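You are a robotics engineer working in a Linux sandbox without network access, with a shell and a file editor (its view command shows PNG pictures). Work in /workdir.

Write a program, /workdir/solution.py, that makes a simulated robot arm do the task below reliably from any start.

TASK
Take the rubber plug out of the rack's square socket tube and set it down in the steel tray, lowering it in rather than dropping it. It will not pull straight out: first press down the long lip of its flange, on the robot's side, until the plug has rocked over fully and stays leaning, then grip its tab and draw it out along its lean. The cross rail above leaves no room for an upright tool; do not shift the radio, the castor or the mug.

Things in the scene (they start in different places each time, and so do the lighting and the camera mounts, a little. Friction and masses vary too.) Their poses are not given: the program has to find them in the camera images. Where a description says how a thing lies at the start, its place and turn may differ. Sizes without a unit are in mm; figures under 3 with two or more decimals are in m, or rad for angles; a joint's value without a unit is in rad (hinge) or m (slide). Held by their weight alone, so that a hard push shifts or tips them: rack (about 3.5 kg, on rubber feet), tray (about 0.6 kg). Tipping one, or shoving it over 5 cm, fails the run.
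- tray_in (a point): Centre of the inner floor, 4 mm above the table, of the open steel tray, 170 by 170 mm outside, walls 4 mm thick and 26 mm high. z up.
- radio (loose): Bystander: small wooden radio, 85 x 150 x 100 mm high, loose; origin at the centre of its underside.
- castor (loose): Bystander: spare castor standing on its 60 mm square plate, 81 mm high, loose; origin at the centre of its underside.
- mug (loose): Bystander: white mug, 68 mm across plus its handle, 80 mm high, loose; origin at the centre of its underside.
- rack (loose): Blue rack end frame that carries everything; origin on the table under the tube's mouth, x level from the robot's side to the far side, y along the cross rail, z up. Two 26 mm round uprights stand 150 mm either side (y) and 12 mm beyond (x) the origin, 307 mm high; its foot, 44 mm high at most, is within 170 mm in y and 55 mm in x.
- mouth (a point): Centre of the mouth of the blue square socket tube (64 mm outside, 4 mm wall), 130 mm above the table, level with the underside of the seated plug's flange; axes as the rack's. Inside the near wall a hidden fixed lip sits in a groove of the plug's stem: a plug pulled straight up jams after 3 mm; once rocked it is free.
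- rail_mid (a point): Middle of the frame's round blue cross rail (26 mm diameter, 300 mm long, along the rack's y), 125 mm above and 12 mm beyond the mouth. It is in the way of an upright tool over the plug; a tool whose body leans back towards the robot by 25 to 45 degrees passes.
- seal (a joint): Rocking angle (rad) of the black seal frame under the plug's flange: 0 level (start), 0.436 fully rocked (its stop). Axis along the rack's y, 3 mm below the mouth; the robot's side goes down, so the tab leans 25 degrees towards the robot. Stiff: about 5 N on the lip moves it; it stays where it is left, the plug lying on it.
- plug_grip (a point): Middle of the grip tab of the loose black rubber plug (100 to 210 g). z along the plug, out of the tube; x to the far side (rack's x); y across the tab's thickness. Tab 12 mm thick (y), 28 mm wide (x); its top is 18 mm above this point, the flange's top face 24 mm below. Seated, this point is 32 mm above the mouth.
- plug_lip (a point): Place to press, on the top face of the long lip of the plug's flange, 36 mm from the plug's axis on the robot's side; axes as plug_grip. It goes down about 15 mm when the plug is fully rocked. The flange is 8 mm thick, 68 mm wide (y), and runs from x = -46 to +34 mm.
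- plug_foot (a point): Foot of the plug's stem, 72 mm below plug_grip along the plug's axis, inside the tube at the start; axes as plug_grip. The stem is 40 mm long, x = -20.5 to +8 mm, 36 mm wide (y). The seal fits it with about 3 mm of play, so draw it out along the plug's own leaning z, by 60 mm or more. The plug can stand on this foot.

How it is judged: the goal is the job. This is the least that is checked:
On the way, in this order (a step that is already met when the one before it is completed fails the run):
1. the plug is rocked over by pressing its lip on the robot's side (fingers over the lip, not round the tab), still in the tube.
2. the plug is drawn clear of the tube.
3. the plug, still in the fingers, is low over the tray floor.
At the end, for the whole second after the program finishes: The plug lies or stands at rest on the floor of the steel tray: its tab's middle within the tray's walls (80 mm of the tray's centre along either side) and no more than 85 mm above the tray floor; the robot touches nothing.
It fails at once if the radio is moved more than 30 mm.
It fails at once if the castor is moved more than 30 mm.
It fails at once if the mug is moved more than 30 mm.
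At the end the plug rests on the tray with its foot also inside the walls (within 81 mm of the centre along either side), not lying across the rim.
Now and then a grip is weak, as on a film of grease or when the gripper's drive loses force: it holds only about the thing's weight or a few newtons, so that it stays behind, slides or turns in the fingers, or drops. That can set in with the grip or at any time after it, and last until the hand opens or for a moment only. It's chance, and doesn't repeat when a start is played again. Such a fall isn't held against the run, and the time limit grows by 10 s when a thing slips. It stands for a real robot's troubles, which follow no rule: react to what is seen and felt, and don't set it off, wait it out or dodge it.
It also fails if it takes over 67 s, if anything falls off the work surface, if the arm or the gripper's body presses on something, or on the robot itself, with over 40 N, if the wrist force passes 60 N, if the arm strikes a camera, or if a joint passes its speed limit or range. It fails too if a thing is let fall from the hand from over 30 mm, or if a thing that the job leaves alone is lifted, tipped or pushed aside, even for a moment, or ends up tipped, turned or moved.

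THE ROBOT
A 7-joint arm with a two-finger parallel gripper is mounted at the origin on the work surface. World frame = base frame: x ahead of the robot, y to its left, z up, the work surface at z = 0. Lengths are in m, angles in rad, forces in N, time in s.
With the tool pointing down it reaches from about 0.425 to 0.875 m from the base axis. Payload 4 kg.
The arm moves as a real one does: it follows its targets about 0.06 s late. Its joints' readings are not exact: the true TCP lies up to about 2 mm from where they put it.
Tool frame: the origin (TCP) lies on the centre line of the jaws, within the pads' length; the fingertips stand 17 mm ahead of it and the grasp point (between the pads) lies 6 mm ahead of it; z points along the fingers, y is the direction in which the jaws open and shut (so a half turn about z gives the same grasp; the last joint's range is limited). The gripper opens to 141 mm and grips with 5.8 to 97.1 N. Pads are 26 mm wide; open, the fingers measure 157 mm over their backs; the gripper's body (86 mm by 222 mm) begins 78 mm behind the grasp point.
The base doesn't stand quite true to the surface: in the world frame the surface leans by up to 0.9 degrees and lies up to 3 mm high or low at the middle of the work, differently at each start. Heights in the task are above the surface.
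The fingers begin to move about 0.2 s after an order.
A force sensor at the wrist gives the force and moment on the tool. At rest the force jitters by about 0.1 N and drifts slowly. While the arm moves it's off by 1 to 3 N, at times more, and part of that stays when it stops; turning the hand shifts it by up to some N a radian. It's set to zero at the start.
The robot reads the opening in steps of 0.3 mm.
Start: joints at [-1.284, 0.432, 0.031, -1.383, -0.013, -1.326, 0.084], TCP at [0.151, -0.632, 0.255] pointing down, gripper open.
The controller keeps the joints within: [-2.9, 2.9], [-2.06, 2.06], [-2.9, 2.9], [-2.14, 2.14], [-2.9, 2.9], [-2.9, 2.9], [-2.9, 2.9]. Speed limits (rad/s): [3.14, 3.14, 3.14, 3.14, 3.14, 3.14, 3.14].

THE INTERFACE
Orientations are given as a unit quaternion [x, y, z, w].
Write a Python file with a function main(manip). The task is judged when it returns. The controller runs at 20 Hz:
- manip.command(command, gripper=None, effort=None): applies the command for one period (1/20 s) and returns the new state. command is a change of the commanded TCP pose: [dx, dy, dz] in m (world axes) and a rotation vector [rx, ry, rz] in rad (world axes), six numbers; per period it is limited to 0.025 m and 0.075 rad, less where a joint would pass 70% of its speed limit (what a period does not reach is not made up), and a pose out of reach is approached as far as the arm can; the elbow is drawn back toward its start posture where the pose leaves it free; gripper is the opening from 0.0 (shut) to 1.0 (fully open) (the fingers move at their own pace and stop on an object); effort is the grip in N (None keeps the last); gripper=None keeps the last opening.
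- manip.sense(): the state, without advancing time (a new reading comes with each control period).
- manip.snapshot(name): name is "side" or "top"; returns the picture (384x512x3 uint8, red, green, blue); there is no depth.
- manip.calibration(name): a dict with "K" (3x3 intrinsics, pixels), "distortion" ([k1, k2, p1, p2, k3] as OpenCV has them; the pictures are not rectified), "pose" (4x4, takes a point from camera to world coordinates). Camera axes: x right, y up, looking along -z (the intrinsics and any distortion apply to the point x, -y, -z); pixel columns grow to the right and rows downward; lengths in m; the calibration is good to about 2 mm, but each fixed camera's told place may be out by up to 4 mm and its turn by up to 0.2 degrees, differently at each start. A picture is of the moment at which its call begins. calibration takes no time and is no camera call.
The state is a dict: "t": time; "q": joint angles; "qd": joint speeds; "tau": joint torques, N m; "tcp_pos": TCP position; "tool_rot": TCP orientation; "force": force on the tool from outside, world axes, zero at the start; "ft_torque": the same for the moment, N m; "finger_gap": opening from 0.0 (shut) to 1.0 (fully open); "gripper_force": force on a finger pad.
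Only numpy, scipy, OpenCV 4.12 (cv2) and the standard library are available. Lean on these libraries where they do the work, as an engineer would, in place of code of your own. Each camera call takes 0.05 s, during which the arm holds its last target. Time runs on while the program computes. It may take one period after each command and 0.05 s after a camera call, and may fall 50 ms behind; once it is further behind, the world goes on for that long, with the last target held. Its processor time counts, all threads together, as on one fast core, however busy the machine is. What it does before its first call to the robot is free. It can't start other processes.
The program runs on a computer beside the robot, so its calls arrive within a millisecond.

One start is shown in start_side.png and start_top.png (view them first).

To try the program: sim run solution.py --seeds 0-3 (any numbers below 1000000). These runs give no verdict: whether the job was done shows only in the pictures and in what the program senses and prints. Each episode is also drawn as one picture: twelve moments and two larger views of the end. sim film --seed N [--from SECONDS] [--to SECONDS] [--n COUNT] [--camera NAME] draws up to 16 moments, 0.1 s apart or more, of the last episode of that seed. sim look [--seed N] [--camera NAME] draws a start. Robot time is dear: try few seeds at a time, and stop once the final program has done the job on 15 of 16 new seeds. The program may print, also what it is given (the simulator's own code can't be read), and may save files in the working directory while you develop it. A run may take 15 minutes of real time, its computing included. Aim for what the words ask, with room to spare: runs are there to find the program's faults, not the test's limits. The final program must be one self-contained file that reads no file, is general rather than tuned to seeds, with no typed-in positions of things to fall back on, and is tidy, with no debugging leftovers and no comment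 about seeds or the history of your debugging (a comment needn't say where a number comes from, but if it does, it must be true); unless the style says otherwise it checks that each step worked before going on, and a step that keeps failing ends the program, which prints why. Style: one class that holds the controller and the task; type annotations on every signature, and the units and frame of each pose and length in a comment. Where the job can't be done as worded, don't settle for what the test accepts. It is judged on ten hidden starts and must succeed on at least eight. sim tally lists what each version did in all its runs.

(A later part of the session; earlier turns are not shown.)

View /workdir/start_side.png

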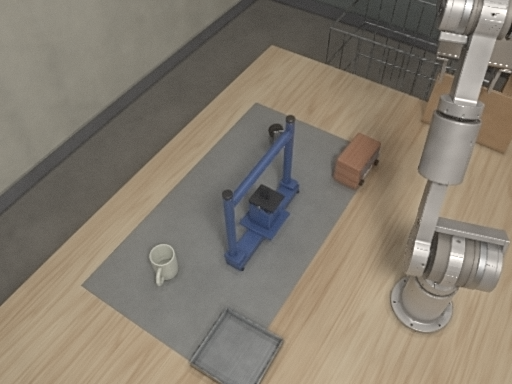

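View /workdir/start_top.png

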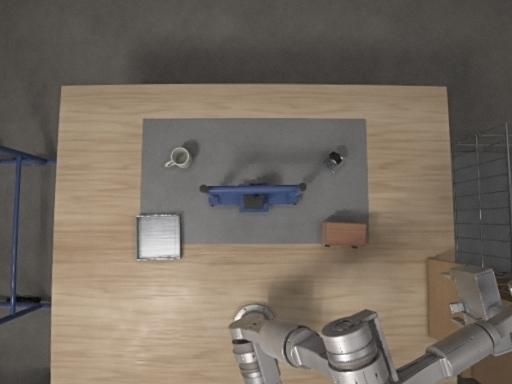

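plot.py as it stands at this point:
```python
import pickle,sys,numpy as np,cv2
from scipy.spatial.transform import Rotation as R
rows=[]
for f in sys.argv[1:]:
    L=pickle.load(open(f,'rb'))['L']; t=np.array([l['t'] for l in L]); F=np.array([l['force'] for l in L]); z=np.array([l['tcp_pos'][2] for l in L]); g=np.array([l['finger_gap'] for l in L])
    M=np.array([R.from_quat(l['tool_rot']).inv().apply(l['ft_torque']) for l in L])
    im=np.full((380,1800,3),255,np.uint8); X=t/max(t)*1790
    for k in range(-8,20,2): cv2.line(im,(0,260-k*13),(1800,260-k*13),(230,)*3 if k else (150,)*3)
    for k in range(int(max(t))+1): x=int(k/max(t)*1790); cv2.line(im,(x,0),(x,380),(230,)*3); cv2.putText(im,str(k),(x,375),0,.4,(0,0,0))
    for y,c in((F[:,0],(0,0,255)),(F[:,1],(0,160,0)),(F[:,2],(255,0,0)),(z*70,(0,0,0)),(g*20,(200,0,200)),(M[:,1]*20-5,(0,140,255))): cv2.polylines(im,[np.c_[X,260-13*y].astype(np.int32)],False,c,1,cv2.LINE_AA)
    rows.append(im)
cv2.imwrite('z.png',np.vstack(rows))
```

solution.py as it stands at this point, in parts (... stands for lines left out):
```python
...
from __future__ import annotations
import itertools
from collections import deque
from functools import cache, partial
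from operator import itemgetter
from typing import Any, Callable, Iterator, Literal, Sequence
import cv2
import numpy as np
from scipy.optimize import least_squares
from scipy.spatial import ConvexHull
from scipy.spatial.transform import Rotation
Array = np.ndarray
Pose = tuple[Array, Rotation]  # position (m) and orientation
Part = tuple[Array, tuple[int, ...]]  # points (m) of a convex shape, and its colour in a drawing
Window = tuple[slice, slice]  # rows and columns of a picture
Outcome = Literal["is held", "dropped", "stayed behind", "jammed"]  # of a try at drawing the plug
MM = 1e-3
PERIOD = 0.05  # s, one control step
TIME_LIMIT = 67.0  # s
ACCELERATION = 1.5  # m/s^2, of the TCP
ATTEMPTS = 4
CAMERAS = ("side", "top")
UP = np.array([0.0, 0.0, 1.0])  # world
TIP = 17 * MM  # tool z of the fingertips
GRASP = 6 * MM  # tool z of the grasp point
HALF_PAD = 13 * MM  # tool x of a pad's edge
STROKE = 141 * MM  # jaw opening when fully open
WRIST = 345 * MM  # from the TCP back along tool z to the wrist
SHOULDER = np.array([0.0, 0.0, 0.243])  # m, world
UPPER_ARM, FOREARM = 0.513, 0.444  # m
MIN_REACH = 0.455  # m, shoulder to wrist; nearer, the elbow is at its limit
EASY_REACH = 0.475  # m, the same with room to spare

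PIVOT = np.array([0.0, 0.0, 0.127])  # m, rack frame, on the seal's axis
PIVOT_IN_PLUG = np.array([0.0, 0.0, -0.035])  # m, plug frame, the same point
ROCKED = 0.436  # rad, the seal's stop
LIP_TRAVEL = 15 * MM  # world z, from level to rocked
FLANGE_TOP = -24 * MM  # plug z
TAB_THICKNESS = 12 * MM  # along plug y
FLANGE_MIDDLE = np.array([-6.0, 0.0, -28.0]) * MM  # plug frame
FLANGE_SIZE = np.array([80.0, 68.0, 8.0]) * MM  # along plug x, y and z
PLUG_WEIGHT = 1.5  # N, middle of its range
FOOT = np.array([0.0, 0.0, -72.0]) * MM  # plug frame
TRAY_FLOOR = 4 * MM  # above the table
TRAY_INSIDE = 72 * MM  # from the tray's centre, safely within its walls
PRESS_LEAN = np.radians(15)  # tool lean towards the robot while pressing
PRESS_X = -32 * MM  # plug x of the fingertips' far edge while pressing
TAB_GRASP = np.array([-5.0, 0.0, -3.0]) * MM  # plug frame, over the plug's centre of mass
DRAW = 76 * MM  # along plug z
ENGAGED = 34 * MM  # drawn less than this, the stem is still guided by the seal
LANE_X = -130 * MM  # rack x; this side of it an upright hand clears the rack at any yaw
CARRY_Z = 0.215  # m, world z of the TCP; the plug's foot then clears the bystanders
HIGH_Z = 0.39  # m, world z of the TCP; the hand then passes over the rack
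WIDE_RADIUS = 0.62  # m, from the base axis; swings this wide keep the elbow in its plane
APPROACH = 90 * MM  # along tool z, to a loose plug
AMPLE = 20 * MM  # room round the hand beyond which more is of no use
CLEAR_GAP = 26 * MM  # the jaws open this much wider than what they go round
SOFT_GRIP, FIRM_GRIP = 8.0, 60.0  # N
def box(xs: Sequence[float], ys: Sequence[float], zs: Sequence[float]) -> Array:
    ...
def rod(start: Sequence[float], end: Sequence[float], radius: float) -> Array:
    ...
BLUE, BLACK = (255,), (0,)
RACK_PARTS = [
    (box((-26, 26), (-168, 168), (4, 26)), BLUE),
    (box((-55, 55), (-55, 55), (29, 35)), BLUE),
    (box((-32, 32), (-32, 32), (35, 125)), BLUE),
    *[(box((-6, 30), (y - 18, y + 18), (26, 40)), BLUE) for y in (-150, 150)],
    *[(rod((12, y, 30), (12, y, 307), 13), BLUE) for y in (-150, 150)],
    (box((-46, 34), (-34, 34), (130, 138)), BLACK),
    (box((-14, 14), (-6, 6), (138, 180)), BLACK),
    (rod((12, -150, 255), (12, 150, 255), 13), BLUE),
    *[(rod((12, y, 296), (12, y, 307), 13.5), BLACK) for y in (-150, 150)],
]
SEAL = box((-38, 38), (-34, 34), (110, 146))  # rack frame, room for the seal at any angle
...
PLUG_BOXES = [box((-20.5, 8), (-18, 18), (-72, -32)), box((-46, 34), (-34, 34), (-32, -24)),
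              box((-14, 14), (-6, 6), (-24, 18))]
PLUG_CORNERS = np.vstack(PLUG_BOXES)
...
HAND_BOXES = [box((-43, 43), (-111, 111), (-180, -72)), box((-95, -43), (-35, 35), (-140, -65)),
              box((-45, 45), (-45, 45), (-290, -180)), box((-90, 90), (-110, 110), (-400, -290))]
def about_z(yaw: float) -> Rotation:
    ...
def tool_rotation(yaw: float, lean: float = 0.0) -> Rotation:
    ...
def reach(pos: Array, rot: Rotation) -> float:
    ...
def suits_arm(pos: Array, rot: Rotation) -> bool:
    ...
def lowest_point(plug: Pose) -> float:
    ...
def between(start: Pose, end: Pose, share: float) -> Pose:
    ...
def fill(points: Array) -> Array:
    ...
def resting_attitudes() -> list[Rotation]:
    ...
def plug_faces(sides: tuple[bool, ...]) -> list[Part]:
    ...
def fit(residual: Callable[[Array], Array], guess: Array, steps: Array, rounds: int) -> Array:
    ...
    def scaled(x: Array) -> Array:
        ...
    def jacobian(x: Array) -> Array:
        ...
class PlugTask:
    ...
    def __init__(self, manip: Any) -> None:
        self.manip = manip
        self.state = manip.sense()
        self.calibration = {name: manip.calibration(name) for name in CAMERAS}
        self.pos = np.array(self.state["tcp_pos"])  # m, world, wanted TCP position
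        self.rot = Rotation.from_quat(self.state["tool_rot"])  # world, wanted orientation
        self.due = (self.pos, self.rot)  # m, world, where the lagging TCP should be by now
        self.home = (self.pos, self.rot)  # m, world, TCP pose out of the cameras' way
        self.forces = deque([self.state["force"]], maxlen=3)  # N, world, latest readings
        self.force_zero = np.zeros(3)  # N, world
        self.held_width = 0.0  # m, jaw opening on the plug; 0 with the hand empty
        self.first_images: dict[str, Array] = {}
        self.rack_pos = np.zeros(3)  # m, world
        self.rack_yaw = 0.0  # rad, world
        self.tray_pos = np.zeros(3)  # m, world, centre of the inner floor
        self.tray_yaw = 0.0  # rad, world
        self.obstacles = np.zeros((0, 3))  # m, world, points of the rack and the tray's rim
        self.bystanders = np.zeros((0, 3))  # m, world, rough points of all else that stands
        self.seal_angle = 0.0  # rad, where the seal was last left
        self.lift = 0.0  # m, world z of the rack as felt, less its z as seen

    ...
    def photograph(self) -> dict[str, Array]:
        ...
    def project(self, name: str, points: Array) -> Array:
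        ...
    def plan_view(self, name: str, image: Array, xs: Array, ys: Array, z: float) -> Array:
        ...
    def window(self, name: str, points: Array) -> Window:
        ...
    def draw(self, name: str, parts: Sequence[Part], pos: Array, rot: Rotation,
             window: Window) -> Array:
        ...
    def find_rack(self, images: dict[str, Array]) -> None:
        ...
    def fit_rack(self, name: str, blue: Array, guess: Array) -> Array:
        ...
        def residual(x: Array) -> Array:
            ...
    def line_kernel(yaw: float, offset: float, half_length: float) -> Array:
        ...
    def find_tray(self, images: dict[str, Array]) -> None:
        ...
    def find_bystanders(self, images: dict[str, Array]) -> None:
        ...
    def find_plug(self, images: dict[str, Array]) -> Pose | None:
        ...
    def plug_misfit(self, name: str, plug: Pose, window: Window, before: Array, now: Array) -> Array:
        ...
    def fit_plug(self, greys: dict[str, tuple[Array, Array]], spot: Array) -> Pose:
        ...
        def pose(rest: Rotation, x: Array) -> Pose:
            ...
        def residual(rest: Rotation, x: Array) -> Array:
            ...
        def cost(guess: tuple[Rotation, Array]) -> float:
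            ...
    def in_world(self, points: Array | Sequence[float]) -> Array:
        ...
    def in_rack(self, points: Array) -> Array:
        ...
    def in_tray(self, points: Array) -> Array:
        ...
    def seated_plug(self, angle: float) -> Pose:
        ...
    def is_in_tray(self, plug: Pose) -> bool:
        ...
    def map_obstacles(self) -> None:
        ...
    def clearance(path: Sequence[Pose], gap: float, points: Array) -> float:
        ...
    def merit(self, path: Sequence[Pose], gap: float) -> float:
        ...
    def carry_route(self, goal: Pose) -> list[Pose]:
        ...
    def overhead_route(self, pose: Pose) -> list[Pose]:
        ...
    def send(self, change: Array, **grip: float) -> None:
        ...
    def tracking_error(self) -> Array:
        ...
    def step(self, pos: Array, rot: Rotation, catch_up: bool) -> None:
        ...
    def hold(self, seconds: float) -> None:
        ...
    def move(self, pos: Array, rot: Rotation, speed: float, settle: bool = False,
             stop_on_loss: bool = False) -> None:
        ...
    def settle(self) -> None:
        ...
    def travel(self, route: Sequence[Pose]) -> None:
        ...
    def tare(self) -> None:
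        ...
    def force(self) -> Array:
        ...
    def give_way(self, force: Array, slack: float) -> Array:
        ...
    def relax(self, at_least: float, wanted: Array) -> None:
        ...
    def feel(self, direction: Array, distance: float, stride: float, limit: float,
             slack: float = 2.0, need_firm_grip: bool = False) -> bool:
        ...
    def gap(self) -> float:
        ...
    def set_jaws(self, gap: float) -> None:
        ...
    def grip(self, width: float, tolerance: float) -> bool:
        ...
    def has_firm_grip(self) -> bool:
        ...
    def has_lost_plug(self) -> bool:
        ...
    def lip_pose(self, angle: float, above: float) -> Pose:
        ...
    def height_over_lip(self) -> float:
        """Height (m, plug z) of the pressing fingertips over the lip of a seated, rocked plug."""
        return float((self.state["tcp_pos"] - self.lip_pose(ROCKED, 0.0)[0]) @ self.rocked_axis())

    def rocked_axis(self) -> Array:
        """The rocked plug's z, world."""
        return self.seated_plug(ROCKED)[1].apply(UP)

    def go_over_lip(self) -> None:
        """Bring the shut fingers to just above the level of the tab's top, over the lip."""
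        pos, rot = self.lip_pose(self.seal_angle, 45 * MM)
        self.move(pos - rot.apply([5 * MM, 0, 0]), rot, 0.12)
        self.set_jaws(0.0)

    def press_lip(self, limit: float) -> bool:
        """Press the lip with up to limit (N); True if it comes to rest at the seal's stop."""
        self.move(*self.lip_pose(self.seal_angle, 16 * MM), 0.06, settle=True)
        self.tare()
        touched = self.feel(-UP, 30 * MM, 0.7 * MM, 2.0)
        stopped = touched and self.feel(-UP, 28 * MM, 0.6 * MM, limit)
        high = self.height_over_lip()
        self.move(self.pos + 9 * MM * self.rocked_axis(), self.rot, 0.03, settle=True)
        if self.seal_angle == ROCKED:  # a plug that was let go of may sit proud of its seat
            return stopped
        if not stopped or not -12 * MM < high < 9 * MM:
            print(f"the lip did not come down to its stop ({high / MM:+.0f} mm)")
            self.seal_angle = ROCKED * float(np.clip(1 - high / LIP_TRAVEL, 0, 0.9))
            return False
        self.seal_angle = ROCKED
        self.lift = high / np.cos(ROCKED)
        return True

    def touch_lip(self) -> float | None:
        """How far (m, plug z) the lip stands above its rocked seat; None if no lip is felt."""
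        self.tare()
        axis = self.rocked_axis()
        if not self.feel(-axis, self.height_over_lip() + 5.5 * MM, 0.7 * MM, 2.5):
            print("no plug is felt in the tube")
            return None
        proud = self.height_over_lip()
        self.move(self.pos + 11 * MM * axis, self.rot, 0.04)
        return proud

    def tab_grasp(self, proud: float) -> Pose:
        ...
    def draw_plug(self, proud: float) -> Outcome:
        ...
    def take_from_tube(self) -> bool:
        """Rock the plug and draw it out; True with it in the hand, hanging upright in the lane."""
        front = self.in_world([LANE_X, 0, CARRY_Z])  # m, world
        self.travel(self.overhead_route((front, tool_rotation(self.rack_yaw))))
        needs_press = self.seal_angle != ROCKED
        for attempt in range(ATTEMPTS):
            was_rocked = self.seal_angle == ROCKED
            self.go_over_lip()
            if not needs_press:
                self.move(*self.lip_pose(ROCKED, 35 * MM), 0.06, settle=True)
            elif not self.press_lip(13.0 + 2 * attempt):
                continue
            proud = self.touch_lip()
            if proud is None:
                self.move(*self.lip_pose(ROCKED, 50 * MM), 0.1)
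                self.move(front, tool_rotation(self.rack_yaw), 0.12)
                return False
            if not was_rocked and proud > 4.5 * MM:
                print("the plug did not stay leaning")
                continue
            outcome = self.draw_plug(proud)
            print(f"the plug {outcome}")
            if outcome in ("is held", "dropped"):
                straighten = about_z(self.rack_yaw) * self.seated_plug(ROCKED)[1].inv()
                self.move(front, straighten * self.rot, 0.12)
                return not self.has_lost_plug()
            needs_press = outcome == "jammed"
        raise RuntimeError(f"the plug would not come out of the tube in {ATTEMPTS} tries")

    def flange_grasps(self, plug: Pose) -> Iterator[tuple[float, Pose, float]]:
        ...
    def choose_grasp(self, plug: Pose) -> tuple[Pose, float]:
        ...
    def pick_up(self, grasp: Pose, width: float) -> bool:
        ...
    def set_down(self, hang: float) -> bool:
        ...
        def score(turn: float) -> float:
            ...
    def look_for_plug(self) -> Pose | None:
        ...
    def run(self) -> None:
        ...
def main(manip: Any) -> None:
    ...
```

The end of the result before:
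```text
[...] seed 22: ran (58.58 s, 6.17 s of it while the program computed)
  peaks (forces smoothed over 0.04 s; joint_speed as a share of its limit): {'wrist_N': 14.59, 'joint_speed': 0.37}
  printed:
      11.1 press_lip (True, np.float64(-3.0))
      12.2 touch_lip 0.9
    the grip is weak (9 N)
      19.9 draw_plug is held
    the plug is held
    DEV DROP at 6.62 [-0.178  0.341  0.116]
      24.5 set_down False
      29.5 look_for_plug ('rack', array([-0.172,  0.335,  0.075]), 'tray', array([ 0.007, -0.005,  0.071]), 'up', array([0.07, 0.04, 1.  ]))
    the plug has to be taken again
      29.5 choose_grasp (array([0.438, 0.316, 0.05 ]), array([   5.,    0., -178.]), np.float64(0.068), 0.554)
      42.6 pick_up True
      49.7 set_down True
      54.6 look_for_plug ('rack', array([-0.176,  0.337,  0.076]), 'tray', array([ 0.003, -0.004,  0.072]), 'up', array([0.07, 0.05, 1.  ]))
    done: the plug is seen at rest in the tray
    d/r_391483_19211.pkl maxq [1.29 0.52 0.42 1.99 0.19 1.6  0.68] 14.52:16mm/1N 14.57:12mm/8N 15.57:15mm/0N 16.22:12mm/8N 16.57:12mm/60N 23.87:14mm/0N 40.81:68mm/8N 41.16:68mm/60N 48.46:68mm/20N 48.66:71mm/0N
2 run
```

```bash
cd /workdir; python3 plot.py d/r_381339* d/r_398288* d/r_399116*
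```

View /workdir/z.png

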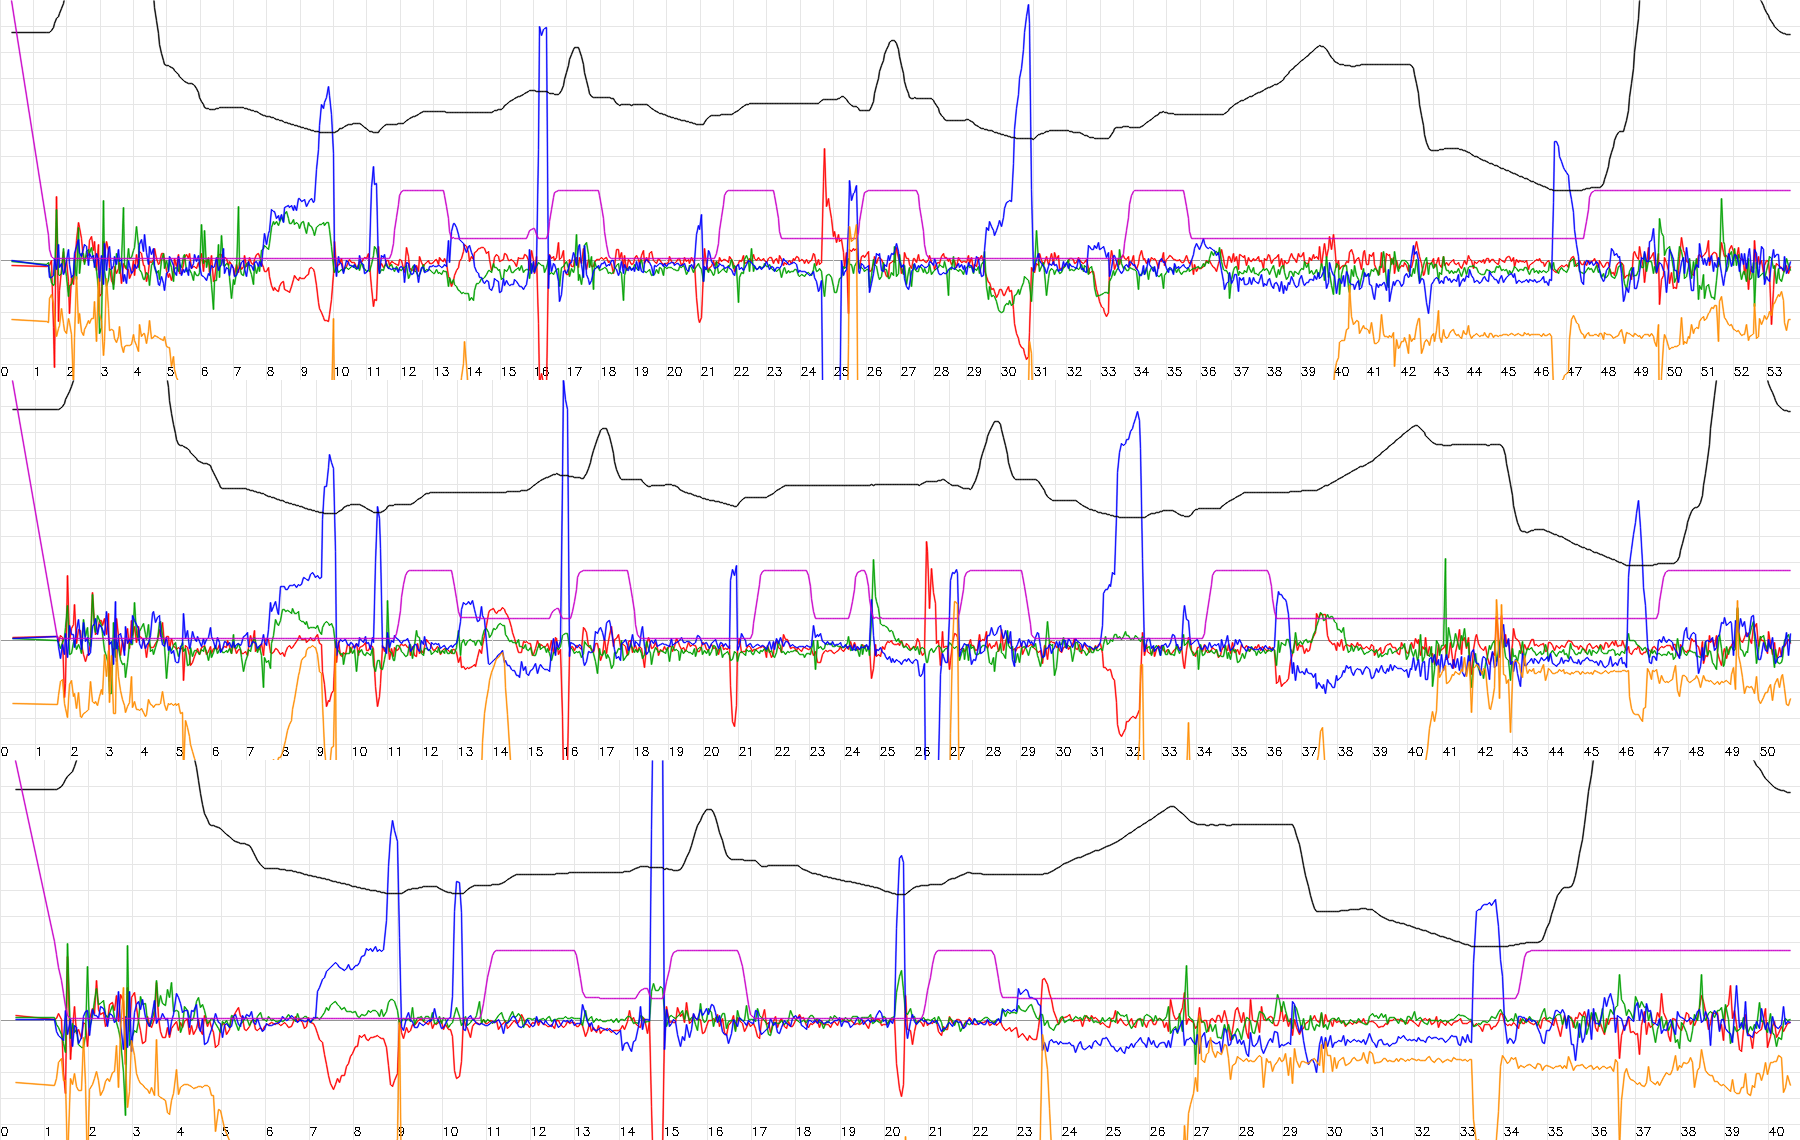

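```bash
cd /workdir; python3 - <<'E'
s=open('solution.py').read()
def rep(a,b,new):
    global s
    i=s.index(a); j=s.index(b,i); s=s[:i]+new+s[j:]
def sub(a,b):
    global s
    assert s.count(a)==1,(a,s.count(a)); s=s.replace(a,b)
sub("        self.seal_angle = 0.0  # rad, where the seal was last left\n","        self.was_pressed = False  # the lip has been pressed at all\n        self.was_rocked = False  # the seal's stop has been felt\n")
sub("LIP_TRAVEL = 15 * MM  # world z, from level to rocked\n","")
rep("    def go_over_lip(","    def touch_lip(",'''    def press_lip(self, limit: float) -> bool:
        """Press the lip with shut fingers, up to limit (N); False if it is not felt to rock over."""
        # After a first press or a slip the seal may be anywhere in its range: aim in between.
        angle, above = (0.7 * ROCKED, 28 * MM) if self.was_pressed else (0.0, 16 * MM)
        self.was_pressed = True
        pos, rot = self.lip_pose(angle, 48 * MM)
        self.move(pos - rot.apply([5 * MM, 0, 0]), rot, 0.12)
        self.set_jaws(0.0)
        self.move(*self.lip_pose(angle, above), 0.06, settle=True)
        self.tare()
        touched = self.feel(self.seated_plug(angle)[1].apply(-UP), above + 14 * MM, 0.7 * MM, 2.0)
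        stopped = touched and self.feel(-UP, 28 * MM, 0.6 * MM, limit)
        high = self.height_over_lip()
        self.move(self.pos + 9 * MM * self.rocked_axis(), rot, 0.03, settle=True)
        if self.was_rocked:  # the plug may now be proud of its seat or gone; touch_lip tells
            return True
        if stopped and -12 * MM < high < 9 * MM:
            self.was_rocked, self.lift = True, high / np.cos(ROCKED)
        else:
            print(f"the lip did not come down to its stop ({high / MM:+.0f} mm)")
        return self.was_rocked

''')
rep("        needs_press = self.seal","            proud = self.touch_lip()",'''        for attempt in range(ATTEMPTS):
            first = not self.was_rocked
            if not self.press_lip(13.0 + attempt):
                continue
''')
sub("if not was_rocked and proud","if first and proud")
sub('''            needs_press = outcome == "jammed"\n''','')
open('solution.py','w').write(s)
E
cat solution.py; awk 'length>100{print FILENAME": "FNR}' solution.py
```

```text
"""Rock the rubber plug, draw it out of the rack's tube and set it down in the tray.

Lengths are in m, angles in rad and forces in N unless a comment says otherwise.
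Frames: world (robot base), rack, plug (origin plug_grip) and tool (origin TCP).
"""
from __future__ import annotations

import itertools
from collections import deque
from functools import cache, partial
from operator import itemgetter
from typing import Any, Callable, Iterator, Literal, Sequence

import cv2
import numpy as np
from scipy.optimize import least_squares
from scipy.spatial import ConvexHull
from scipy.spatial.transform import Rotation

Array = np.ndarray
Pose = tuple[Array, Rotation]  # position (m) and orientation
Part = tuple[Array, tuple[int, ...]]  # points (m) of a convex shape, and its colour in a drawing
Window = tuple[slice, slice]  # rows and columns of a picture
Outcome = Literal["is held", "dropped", "stayed behind", "jammed"]  # of a try at drawing the plug

MM = 1e-3
PERIOD = 0.05  # s, one control step
TIME_LIMIT = 67.0  # s
ACCELERATION = 1.5  # m/s^2, of the TCP
ATTEMPTS = 4
CAMERAS = ("side", "top")
UP = np.array([0.0, 0.0, 1.0])  # world

TIP = 17 * MM  # tool z of the fingertips
GRASP = 6 * MM  # tool z of the grasp point
HALF_PAD = 13 * MM  # tool x of a pad's edge
STROKE = 141 * MM  # jaw opening when fully open
WRIST = 345 * MM  # from the TCP back along tool z to the wrist
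SHOULDER = np.array([0.0, 0.0, 0.243])  # m, world
UPPER_ARM, FOREARM = 0.513, 0.444  # m
MIN_REACH = 0.455  # m, shoulder to wrist; nearer, the elbow is at its limit
EASY_REACH = 0.475  # m, the same with room to spare

PIVOT = np.array([0.0, 0.0, 0.127])  # m, rack frame, on the seal's axis
PIVOT_IN_PLUG = np.array([0.0, 0.0, -0.035])  # m, plug frame, the same point
ROCKED = 0.436  # rad, the seal's stop
FLANGE_TOP = -24 * MM  # plug z
TAB_THICKNESS = 12 * MM  # along plug y
FLANGE_MIDDLE = np.array([-6.0, 0.0, -28.0]) * MM  # plug frame
FLANGE_SIZE = np.array([80.0, 68.0, 8.0]) * MM  # along plug x, y and z
PLUG_WEIGHT = 1.5  # N, middle of its range
FOOT = np.array([0.0, 0.0, -72.0]) * MM  # plug frame
TRAY_FLOOR = 4 * MM  # above the table
TRAY_INSIDE = 72 * MM  # from the tray's centre, safely within its walls

PRESS_LEAN = np.radians(15)  # tool lean towards the robot while pressing
PRESS_X = -32 * MM  # plug x of the fingertips' far edge while pressing
TAB_GRASP = np.array([-5.0, 0.0, -3.0]) * MM  # plug frame, over the plug's centre of mass
DRAW = 76 * MM  # along plug z
ENGAGED = 34 * MM  # drawn less than this, the stem is still guided by the seal
LANE_X = -130 * MM  # rack x; this side of it an upright hand clears the rack at any yaw
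CARRY_Z = 0.215  # m, world z of the TCP; the plug's foot then clears the bystanders
HIGH_Z = 0.39  # m, world z of the TCP; the hand then passes over the rack
WIDE_RADIUS = 0.62  # m, from the base axis; swings this wide keep the elbow in its plane
APPROACH = 90 * MM  # along tool z, to a loose plug
AMPLE = 20 * MM  # room round the hand beyond which more is of no use
CLEAR_GAP = 26 * MM  # the jaws open this much wider than what they go round
SOFT_GRIP, FIRM_GRIP = 8.0, 60.0  # N


def box(xs: Sequence[float], ys: Sequence[float], zs: Sequence[float]) -> Array:
    """Corners (m) of a box given by its extents (mm), in the frame of the extents."""
    return np.array(list(itertools.product(xs, ys, zs))) * MM


def rod(start: Sequence[float], end: Sequence[float], radius: float) -> Array:
    """Rim points (m) of a cylinder (mm) whose axis is square to its frame's x."""
    axis = np.subtract(end, start) / np.linalg.norm(np.subtract(end, start))
    turn = np.linspace(0, 2 * np.pi, 16, endpoint=False)[:, None]
    rim = radius * (np.cos(turn) * [1, 0, 0] + np.sin(turn) * np.cross(axis, [1, 0, 0]))
    return np.vstack([start + rim, end + rim]) * MM


# Rack frame, with the seated plug, back to front as the cameras see them.
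BLUE, BLACK = (255,), (0,)
RACK_PARTS = [
    (box((-26, 26), (-168, 168), (4, 26)), BLUE),
    (box((-55, 55), (-55, 55), (29, 35)), BLUE),
    (box((-32, 32), (-32, 32), (35, 125)), BLUE),
    *[(box((-6, 30), (y - 18, y + 18), (26, 40)), BLUE) for y in (-150, 150)],
    *[(rod((12, y, 30), (12, y, 307), 13), BLUE) for y in (-150, 150)],
    (box((-46, 34), (-34, 34), (130, 138)), BLACK),
    (box((-14, 14), (-6, 6), (138, 180)), BLACK),
    (rod((12, -150, 255), (12, 150, 255), 13), BLUE),
    *[(rod((12, y, 296), (12, y, 307), 13.5), BLACK) for y in (-150, 150)],
]
SEAL = box((-38, 38), (-34, 34), (110, 146))  # rack frame, room for the seal at any angle
# Plug frame: stem, flange and tab.
PLUG_BOXES = [box((-20.5, 8), (-18, 18), (-72, -32)), box((-46, 34), (-34, 34), (-32, -24)),
              box((-14, 14), (-6, 6), (-24, 18))]
PLUG_CORNERS = np.vstack(PLUG_BOXES)
# Tool frame, generous: the gripper's body, the bracket on its side, the flange and the wrist.
HAND_BOXES = [box((-43, 43), (-111, 111), (-180, -72)), box((-95, -43), (-35, 35), (-140, -65)),
              box((-45, 45), (-45, 45), (-290, -180)), box((-90, 90), (-110, 110), (-400, -290))]


def about_z(yaw: float) -> Rotation:
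    """Turn by yaw (rad) about the vertical."""
    return Rotation.from_euler("z", yaw)


def tool_rotation(yaw: float, lean: float = 0.0) -> Rotation:
    """World orientation of a downward tool, its x at yaw, its body leaning back by lean (rad)."""
    return Rotation.from_euler("ZYX", [yaw, -lean, np.pi])


def reach(pos: Array, rot: Rotation) -> float:
    """Distance (m) from shoulder to wrist with the TCP at pos (m), rot (world)."""
    return float(np.linalg.norm(pos - rot.apply([0, 0, WRIST]) - SHOULDER))


def suits_arm(pos: Array, rot: Rotation) -> bool:
    """Whether elbow, wrist and last joint are within easy range at a TCP pose (m, world)."""
    wrist = pos - rot.apply([0, 0, WRIST]) - SHOULDER  # m, world axes
    span = np.linalg.norm(wrist)
    if not MIN_REACH < span < 0.97 * (UPPER_ARM + FOREARM):
        return False
    dip = np.arccos((FOREARM**2 + span**2 - UPPER_ARM**2) / (2 * FOREARM * span))
    forearm = Rotation.from_euler(
        "ZY", [np.arctan2(wrist[1], wrist[0]), dip - np.arcsin(wrist[2] / span)]).apply([1, 0, 0])
    heading = rot.apply([1, 0, 0])
    twist = np.angle(complex(*heading[:2]) / complex(*pos[:2]))
    return bool(forearm @ rot.apply(UP) > np.cos(2.2) and abs(twist) < 2.0)


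def lowest_point(plug: Pose) -> float:
    """World z (m) of the lowest corner of the plug at a world pose (m)."""
    return float(plug[0][2] + plug[1].apply(PLUG_CORNERS)[:, 2].min())


def between(start: Pose, end: Pose, share: float) -> Pose:
    """The pose a share (0 to 1) of the way from start to end, in their common frame."""
    turn = (end[1] * start[1].inv()).as_rotvec()
    return start[0] + share * (end[0] - start[0]), Rotation.from_rotvec(share * turn) * start[1]


def fill(points: Array) -> Array:
    """A grid, 12 mm apart at most, through the bounding box of points (m, same frame)."""
    axes = [np.linspace(low, high, int((high - low) / (12 * MM)) + 2)
            for low, high in zip(points.min(axis=0), points.max(axis=0))]
    return np.stack(np.meshgrid(*axes), axis=-1).reshape(-1, 3)


def resting_attitudes() -> list[Rotation]:
    """Orientations of the plug lying on each face of its convex hull."""
    normals = np.unique(ConvexHull(PLUG_CORNERS).equations[:, :3].round(3), axis=0)
    return [Rotation.align_vectors(-UP, normal)[0] for normal in normals]


@cache
def plug_faces(sides: tuple[bool, ...]) -> list[Part]:
    """Faces (plug frame) seen from the plus (True) or minus side of each plug axis, back to
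    front, with one colour channel for each axis."""
    faces = []
    for corners in PLUG_BOXES if sides[2] else PLUG_BOXES[::-1]:
        for axis, colour in enumerate([(255, 0, 0), (0, 255, 0), (0, 0, 255)]):
            level = corners[:, axis].max() if sides[axis] else corners[:, axis].min()
            faces.append((corners[corners[:, axis] == level], colour))
    return faces


def fit(residual: Callable[[Array], Array], guess: Array, steps: Array, rounds: int) -> Array:
    """Least-squares parameters; steps are the finite differences, in the parameters' units."""
    def scaled(x: Array) -> Array:
        return residual(guess + x * steps)

    def jacobian(x: Array) -> Array:
        return np.stack([(scaled(x + d) - scaled(x - d)) / 2 for d in np.eye(len(x))], axis=1)
    best = least_squares(scaled, np.zeros(len(guess)), jacobian, x_scale=6.0,
                         max_nfev=rounds, ftol=1e-3)
    return guess + best.x * steps


class PlugTask:
    """Perception, motion control and the steps of the job."""

    def __init__(self, manip: Any) -> None:
        self.manip = manip
        self.state = manip.sense()
        self.calibration = {name: manip.calibration(name) for name in CAMERAS}
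        self.pos = np.array(self.state["tcp_pos"])  # m, world, wanted TCP position
        self.rot = Rotation.from_quat(self.state["tool_rot"])  # world, wanted orientation
        self.due = (self.pos, self.rot)  # m, world, where the lagging TCP should be by now
        self.home = (self.pos, self.rot)  # m, world, TCP pose out of the cameras' way
        self.forces = deque([self.state["force"]], maxlen=3)  # N, world, latest readings
        self.force_zero = np.zeros(3)  # N, world
        self.held_width = 0.0  # m, jaw opening on the plug; 0 with the hand empty
        self.first_images: dict[str, Array] = {}
        self.rack_pos = np.zeros(3)  # m, world
        self.rack_yaw = 0.0  # rad, world
        self.tray_pos = np.zeros(3)  # m, world, centre of the inner floor
        self.tray_yaw = 0.0  # rad, world
        self.obstacles = np.zeros((0, 3))  # m, world, points of the rack and the tray's rim
        self.bystanders = np.zeros((0, 3))  # m, world, rough points of all else that stands
        self.was_pressed = False  # the lip has been pressed at all
        self.was_rocked = False  # the seal's stop has been felt
        self.lift = 0.0  # m, world z of the rack as felt, less its z as seen

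    # ---------------------------------------------------------------- cameras

    def photograph(self) -> dict[str, Array]:
        """A picture from each camera, averaged over three frames against noise."""
        return {name: np.mean([self.manip.snapshot(name) for _ in range(3)], axis=0,
                              dtype=np.float32) for name in CAMERAS}

    def project(self, name: str, points: Array) -> Array:
        """Pixels (column, row) of points (m, world)."""
        cal = self.calibration[name]
        local = (points - cal["pose"][:3, 3]) @ cal["pose"][:3, :3] * [1, -1, -1]
        pixels, _ = cv2.projectPoints(local.reshape(-1, 3), np.zeros(3), np.zeros(3),
                                      cal["K"], cal["distortion"])
        return pixels.reshape(*points.shape[:-1], 2)

    def plan_view(self, name: str, image: Array, xs: Array, ys: Array, z: float) -> Array:
        """The image resampled on the grid xs (rows) by ys (columns) at height z (m, world)."""
        cal = self.calibration[name]
        plane = np.array([[0, xs[1] - xs[0], xs[0]], [ys[1] - ys[0], 0, ys[0]], [0, 0, z]])
        plane[:, 2] -= cal["pose"][:3, 3]
        to_ray = np.diag([1, -1, -1]) @ cal["pose"][:3, :3].T @ plane
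        maps = cv2.initUndistortRectifyMap(cal["K"], cal["distortion"], np.linalg.inv(to_ray),
                                           np.eye(3), (len(ys), len(xs)), cv2.CV_32FC1)
        return cv2.remap(image, *maps, cv2.INTER_LINEAR, borderMode=cv2.BORDER_REPLICATE)

    def window(self, name: str, points: Array) -> Window:
        """Rows and columns of the picture that cover the points (m, world)."""
        pixels = np.clip(self.project(name, points), 0, [511, 383]).astype(int)
        (left, top), (right, bottom) = pixels.min(axis=0), pixels.max(axis=0) + 1
        return slice(top, bottom), slice(left, right)

    def draw(self, name: str, parts: Sequence[Part], pos: Array, rot: Rotation,
             window: Window) -> Array:
        """Window of a picture (colours 0 to 1) of parts, back to front, at pos (m), rot (world)."""
        fine, (rows, cols) = 3, window
        size = (cols.stop - cols.start, rows.stop - rows.start)
        canvas = np.zeros((size[1] * fine, size[0] * fine, len(parts[0][1])), np.uint8)
        pixels = self.project(name, np.vstack([p for p, _ in parts]) @ rot.as_matrix().T + pos)
        pixels = (pixels - [cols.start, rows.start] + 0.5) * fine - 0.5
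        outlines, first = np.round(pixels * 16).astype(np.int32), 0
        for points, colour in parts:
            hull = cv2.convexHull(outlines[first:first + len(points)])
            cv2.fillConvexPoly(canvas, hull, colour, shift=4)
            first += len(points)
        return cv2.resize(canvas, size, interpolation=cv2.INTER_AREA).astype(np.float32) / 255

    def find_rack(self, images: dict[str, Array]) -> None:
        """Fit the rack's blue outline in each camera and average the two poses."""
        blue = {name: (im[..., 2] - im[..., 0]) / (im[..., 2] + im[..., 0] + 10)
                for name, im in images.items()}
        cell = 4 * MM
        xs, ys = np.arange(0.3, 0.9, cell), np.arange(-0.5, 0.5, cell)  # m, world
        views = [np.minimum(*[self.plan_view(name, blue[name], xs, ys, z) for name in CAMERAS])
                 for z in (0.255, 0.026)]
        best = (0.0, np.zeros(3))
        for yaw in np.radians(np.arange(-45, 46, 2)):  # rail over foot, seen by both cameras
            score = sum(cv2.filter2D(np.clip(view, 0, 0.15), -1,
                                     self.line_kernel(yaw, offset / cell, 0.15 / cell))
                        for view, offset in zip(views, (12 * MM, 0.0)))
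            row, col = np.unravel_index(score.argmax(), score.shape)
            if score[row, col] > best[0]:
                best = (score[row, col], np.array([xs[row], ys[col], yaw]))
        if best[0] < 0.12:
            raise RuntimeError("the rack is not in the pictures")
        first, second = (self.fit_rack(name, blue[name], best[1]) for name in CAMERAS)
        if np.any(np.abs(first - second) > [0.02, 0.02, 0.06]):
            raise RuntimeError("the cameras disagree about the rack")
        x, y, self.rack_yaw = (first + second) / 2
        self.rack_pos = np.array([x, y, 0.0])
        for name, own in zip(CAMERAS, (first, second)):  # bring the two cameras into agreement
            pose = np.array(self.calibration[name]["pose"])
            pose[:2, 3] += [x, y] - own[:2]
            self.calibration[name] = {**self.calibration[name], "pose": pose}

    def fit_rack(self, name: str, blue: Array, guess: Array) -> Array:
        """The rack's x, y (m) and yaw (rad) in the world, as one camera sees it."""
        bounds = about_z(guess[2]).apply(box((-90, 90), (-200, 200), (0, 320)))
        window = self.window(name, bounds + [guess[0], guess[1], 0])
        patch = blue[window]
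        paint, ground = np.median(patch[patch > 0.1]), np.median(patch[patch < 0.1])
< truncated lines 289-577 >
..."]  # m, world
        for _ in range(int(4 * distance / stride) + 10):
            if (self.state["tcp_pos"] - start) @ direction > distance:
                break
            if self.has_lost_plug() or (need_firm_grip and not self.has_firm_grip()):
                break
            force = self.force()
            resistance = -force @ direction
            if resistance > limit:
                return True
            latest = (self.force_zero - self.state["force"]) @ direction
            pace = np.clip(1.5 * (1 - max(latest, resistance) / limit), 0.3, 1)
            shift = pace * stride * direction + self.give_way(force + resistance * direction, slack)
            self.step(self.pos + shift, self.rot, catch_up=np.linalg.norm(force) < 2)
        return False

    # ---------------------------------------------------------------- gripper

    def gap(self) -> float:
        """Jaw opening, m."""
        return self.state["finger_gap"] * STROKE

    def set_jaws(self, gap: float) -> None:
        """Bring the jaws to an opening (m) with nothing held."""
        self.held_width = 0.0
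        self.send(np.zeros(6), gripper=min(gap / STROKE, 1.0), effort=20.0)
        for _ in range(40):
            if abs(self.gap() - gap) < 3 * MM:
                return
            self.hold(PERIOD)

    def grip(self, width: float, tolerance: float) -> bool:
        """Close softly, centre by feel, then squeeze; True if firm at width +- tolerance (m).
        A grip that the pads report as weak is taken afresh."""
        self.tare()
        for _ in range(ATTEMPTS):
            self.send(np.zeros(6), gripper=0.0, effort=SOFT_GRIP)
            for _ in range(40):
                self.relax(PERIOD, np.zeros(3))
                if self.state["gripper_force"] > 0.7 * SOFT_GRIP or self.gap() < 2 * MM:
                    break
            self.relax(0.3, np.zeros(3))
            self.send(np.zeros(6), effort=FIRM_GRIP)
            self.relax(0.4, np.zeros(3))
            if abs(self.gap() - width) > tolerance:
                print(f"the jaws closed to {self.gap() / MM:.0f} mm, not {width / MM:.0f} mm")
                return False
            if self.has_firm_grip():
                self.held_width = self.gap()
                return True
            print(f"the grip is weak ({self.state['gripper_force']:.0f} N)")
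            self.set_jaws(width + CLEAR_GAP)
        return False

    def has_firm_grip(self) -> bool:
        """Whether the pads press about as hard as ordered."""
        return self.state["gripper_force"] > 0.6 * FIRM_GRIP

    def has_lost_plug(self) -> bool:
        """Whether the jaws have run shut on what they held."""
        return self.held_width > 0 and self.gap() < 4 * MM

    # ------------------------------------------------------------------ steps

    def lip_pose(self, angle: float, above: float) -> Pose:
        """TCP pose (m, world) for pressing, above (m, plug z) the lip of a plug at angle (rad)."""
        rot = tool_rotation(self.rack_yaw, PRESS_LEAN)
        plug_pos, plug_rot = self.seated_plug(angle)
        edge = plug_pos + plug_rot.apply([PRESS_X, 0, FLANGE_TOP + above])  # m, world
        return edge - rot.apply([HALF_PAD, 0, TIP]), rot

    def height_over_lip(self) -> float:
        """Height (m, plug z) of the pressing fingertips over the lip of a seated, rocked plug."""
        return float((self.state["tcp_pos"] - self.lip_pose(ROCKED, 0.0)[0]) @ self.rocked_axis())

    def rocked_axis(self) -> Array:
        """The rocked plug's z, world."""
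        return self.seated_plug(ROCKED)[1].apply(UP)

    def press_lip(self, limit: float) -> bool:
        """Press the lip with shut fingers, up to limit (N); False if it is not felt to rock over."""
        # After a first press or a slip the seal may be anywhere in its range: aim in between.
        angle, above = (0.7 * ROCKED, 28 * MM) if self.was_pressed else (0.0, 16 * MM)
        self.was_pressed = True
        pos, rot = self.lip_pose(angle, 48 * MM)
        self.move(pos - rot.apply([5 * MM, 0, 0]), rot, 0.12)
        self.set_jaws(0.0)
        self.move(*self.lip_pose(angle, above), 0.06, settle=True)
        self.tare()
        touched = self.feel(self.seated_plug(angle)[1].apply(-UP), above + 14 * MM, 0.7 * MM, 2.0)
        stopped = touched and self.feel(-UP, 28 * MM, 0.6 * MM, limit)
        high = self.height_over_lip()
        self.move(self.pos + 9 * MM * self.rocked_axis(), rot, 0.03, settle=True)
        if self.was_rocked:  # the plug may now be proud of its seat or gone; touch_lip tells
            return True
        if stopped and -12 * MM < high < 9 * MM:
            self.was_rocked, self.lift = True, high / np.cos(ROCKED)
        else:
            print(f"the lip did not come down to its stop ({high / MM:+.0f} mm)")
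        return self.was_rocked

    def touch_lip(self) -> float | None:
        """How far (m, plug z) the lip stands above its rocked seat; None if no lip is felt."""
        self.tare()
        axis = self.rocked_axis()
        if not self.feel(-axis, self.height_over_lip() + 5.5 * MM, 0.7 * MM, 2.5):
            print("no plug is felt in the tube")
            return None
        proud = self.height_over_lip()
        self.move(self.pos + 11 * MM * axis, self.rot, 0.04)
        return proud

    def tab_grasp(self, proud: float) -> Pose:
        """TCP pose (m, world) on the tab of the rocked plug, proud (m, plug z) of its seat.
        The tool leans with the plug as far as the arm can fold."""
        plug_pos, plug_rot = self.seated_plug(ROCKED)
        for lean in np.radians([25, 24, 23, 22]):
            rot = tool_rotation(self.rack_yaw, lean)
            pos = plug_pos + plug_rot.apply(TAB_GRASP + proud * UP) - rot.apply([0, 0, GRASP])
            if reach(pos, rot) > EASY_REACH:
                break
        return pos, rot

    def draw_plug(self, proud: float) -> Outcome:
        """Grip the tab of the plug, proud (m, plug z) of its seat, and draw it out."""
        pos, rot = self.tab_grasp(proud)
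        axis = self.rocked_axis()
        self.set_jaws(TAB_THICKNESS + CLEAR_GAP)
        self.move(pos, rot, 0.05, settle=True)
        outcome: Outcome = "stayed behind"
        if self.grip(TAB_THICKNESS, 3 * MM):
            start = self.pos  # m, world
            self.force_zero = self.force_zero - PLUG_WEIGHT * UP
            off_the_wall = self.seated_plug(ROCKED)[1].apply([1.2 * MM, 0, 1.0 * MM])  # m, world
            self.move(start + off_the_wall, rot, 0.01)
            jammed = self.feel(axis, ENGAGED - proud, 1.1 * MM, 9.0, slack=0.7, need_firm_grip=True)
            if not jammed and self.has_firm_grip() and not self.has_lost_plug():
                jammed = self.feel(axis, DRAW - ENGAGED, 1.8 * MM, 9.0)
                if not jammed:
                    return "dropped" if self.has_lost_plug() else "is held"
            if jammed:
                outcome = "jammed"
            self.feel(-axis, (self.pos - start) @ axis, 0.8 * MM, 3.0, slack=0.7)
        self.set_jaws(TAB_THICKNESS + CLEAR_GAP)
        self.move(pos + DRAW * axis, rot, 0.1)
        return outcome

    def take_from_tube(self) -> bool:
        """Rock the plug and draw it out; True with it in the hand, hanging upright in the lane."""
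        front = self.in_world([LANE_X, 0, CARRY_Z])  # m, world
        self.travel(self.overhead_route((front, tool_rotation(self.rack_yaw))))
        for attempt in range(ATTEMPTS):
            first = not self.was_rocked
            if not self.press_lip(13.0 + attempt):
                continue
            proud = self.touch_lip()
            if proud is None:
                self.move(*self.lip_pose(ROCKED, 50 * MM), 0.1)
                self.move(front, tool_rotation(self.rack_yaw), 0.12)
                return False
            if first and proud > 4.5 * MM:
                print("the plug did not stay leaning")
                continue
            outcome = self.draw_plug(proud)
            print(f"the plug {outcome}")
            if outcome in ("is held", "dropped"):
                straighten = about_z(self.rack_yaw) * self.seated_plug(ROCKED)[1].inv()
                self.move(front, straighten * self.rot, 0.12)
                return not self.has_lost_plug()
        raise RuntimeError(f"the plug would not come out of the tube in {ATTEMPTS} tries")

    def flange_grasps(self, plug: Pose) -> Iterator[tuple[float, Pose, float]]:
        """Ways to hold a loose plug (m, world) across its flange or by the flange's top edge:
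        awkwardness (m of room it is worth), TCP pose (m, world) and width held (m)."""
        middle = plug[0] + plug[1].apply(FLANGE_MIDDLE) + self.lift * UP  # m, world
        axes = plug[1].as_matrix().T
        steep = int(abs(axes[1, 2]) > abs(axes[0, 2]))  # the flange's axis nearer to upright
        slope = axes[steep, 2]
        uphill = axes[steep] * np.clip(3 * slope, -1, 1)
        holds = [(axis, rise, cost) for axis in (0, 1)
                 for rise, cost in ((10 * MM, 0.0), (20 * MM, 3 * MM))]
        holds.append((2, FLANGE_SIZE[steep] / 2 - 3 * MM, 12 * MM))
        for (axis, rise, cost), sign in itertools.product(holds, (-1, 1)):
            across = sign * axes[axis]
            if abs(across[2]) > 0.65:
                continue
            yaw, tilt = np.arctan2(across[0], -across[1]), -np.arcsin(across[2])
            for lean, skew in itertools.product(np.radians(np.arange(-45, 46, 15)),
                                                (-0.4, -0.2, 0.0, 0.2, 0.4)):
                rot = Rotation.from_euler("ZX", [yaw, tilt + skew]) * tool_rotation(0.0, lean)
                awkward = (cost + 0.012 * abs(lean) + 0.04 * abs(skew) + 0.015 * abs(tilt + skew)
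                           + 0.001 * abs(yaw))
                pos = middle + rise * uphill - rot.apply([0, 0, GRASP])
                yield awkward, (pos, rot), FLANGE_SIZE[axis]

    def choose_grasp(self, plug: Pose) -> tuple[Pose, float]:
        """Best TCP pose (m, world) on a loose plug (m, world), and the width (m) it holds."""
        best, best_score = None, -np.inf
        for awkward, (pos, rot), width in sorted(self.flange_grasps(plug), key=itemgetter(0)):
            if 2 * AMPLE - awkward < best_score:
                break
            back = pos - rot.apply([0, 0, APPROACH])  # m, world
            path = [(pos, rot), (back, rot), (np.r_[back[:2], HIGH_Z], rot)]
            score = self.merit(path, width + CLEAR_GAP) - awkward
            if score > best_score:
                best, best_score = ((pos, rot), width), score
        if best is None:
            raise RuntimeError("the fallen plug lies where the hand cannot get at it")
        return best

    def pick_up(self, grasp: Pose, width: float) -> bool:
        """Take a loose plug, width (m) across, at a TCP pose (m, world); True if it is held."""
        pos, rot = grasp
        forward = rot.apply(UP)
        self.send(np.zeros(6), gripper=(width + CLEAR_GAP) / STROKE, effort=20.0)
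        self.travel(self.overhead_route((pos - APPROACH * forward, rot)))
        self.move(pos - 42 * MM * forward, rot, 0.1, settle=True)
        self.tare()
        self.feel(forward, (pos - self.pos) @ forward - MM, 1.2 * MM, 4.0)
        arrived = (pos - self.pos) @ forward < 12 * MM
        if not arrived:
            print("the fingers were stopped short of the loose plug")
        held = arrived and self.grip(width, 4 * MM + width / 7)
        if not held:
            self.set_jaws(width + CLEAR_GAP)
        self.move(self.pos + 8 * MM * UP, rot, 0.04)
        self.move(pos - APPROACH * forward + 8 * MM * UP, rot, 0.12)
        return held and not self.has_lost_plug()

    def set_down(self, hang: float) -> bool:
        """Lower the plug, whose lowest point is hang (m) below the TCP, to the tray's floor.
        True if it was still in the fingers when the floor was felt."""
        seat = self.tray_pos + (hang + self.lift) * UP  # m, world, of the TCP

        def score(turn: float) -> float:
            rot = about_z(turn) * self.rot
            return self.merit([(seat, rot), (seat + 0.15 * UP, rot)], self.gap()) - 0.004 * abs(turn)
        turn = max(np.radians(np.arange(-120, 121, 30)), key=score)
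        if score(turn) == -np.inf:
            raise RuntimeError("there is no room for the hand over the tray")
        self.travel(self.carry_route((seat + 40 * MM * UP, about_z(turn) * self.rot)))
        self.settle()
        self.tare()
        touched = self.feel(-UP, 80 * MM, 0.8 * MM, 3.0)
        self.relax(0.3, PLUG_WEIGHT * UP)
        if self.has_lost_plug():
            return False
        if not touched:
            raise RuntimeError("no floor is felt under the plug")
        self.set_jaws(self.gap() + CLEAR_GAP)
        self.hold(0.2)
        self.move(self.pos - self.rot.apply([0, 0, 60 * MM]), self.rot, 0.1)
        return True

    def look_for_plug(self) -> Pose | None:
        """From the starting pose, the plug's world pose (m) if it is seen lying loose."""
        self.held_width = 0.0
        self.travel(self.overhead_route((self.pos, self.rot))[::-1])
        self.hold(0.2)
        return self.find_plug(self.photograph())

    def run(self) -> None:
        """Do the whole job, taking the plug again from wherever a slip leaves it."""
        self.first_images = self.photograph()
        self.send(np.zeros(6), gripper=0.0, effort=20.0)
        self.find_rack(self.first_images)
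        self.find_tray(self.first_images)
        self.find_bystanders(self.first_images)
        self.map_obstacles()
        loose = None  # the plug's world pose (m) once it has been seen outside the tube
        for _ in range(ATTEMPTS):
            if loose is None:
                held = self.take_from_tube()
                hang = TAB_GRASP[2] - FOOT[2] + GRASP
            else:
                grasp, width = self.choose_grasp(loose)
                held = self.pick_up(grasp, width)
                hang = grasp[0][2] - self.lift - lowest_point(loose)
            lowered = held and self.set_down(hang)
            if lowered and self.state["t"] > TIME_LIMIT - 12:
                print("done: the plug is set down in the tray; no time is left for a last look")
                return
            loose = self.look_for_plug()
            if lowered and loose is None:
                raise RuntimeError("the plug was set down but is not seen in the tray")
            if lowered and self.is_in_tray(loose):
                print("done: the plug is seen at rest in the tray")
                return
            print("the plug has to be taken again")
        raise RuntimeError(f"the plug is not in the tray after {ATTEMPTS} attempts")


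def main(manip: Any) -> None:
    try:
        PlugTask(manip).run()
    except RuntimeError as error:
        print(f"stopped: {error}")
solution.py: 326
solution.py: 367
solution.py: 368
solution.py: 385
solution.py: 566
solution.py: 657
solution.py: 813
```

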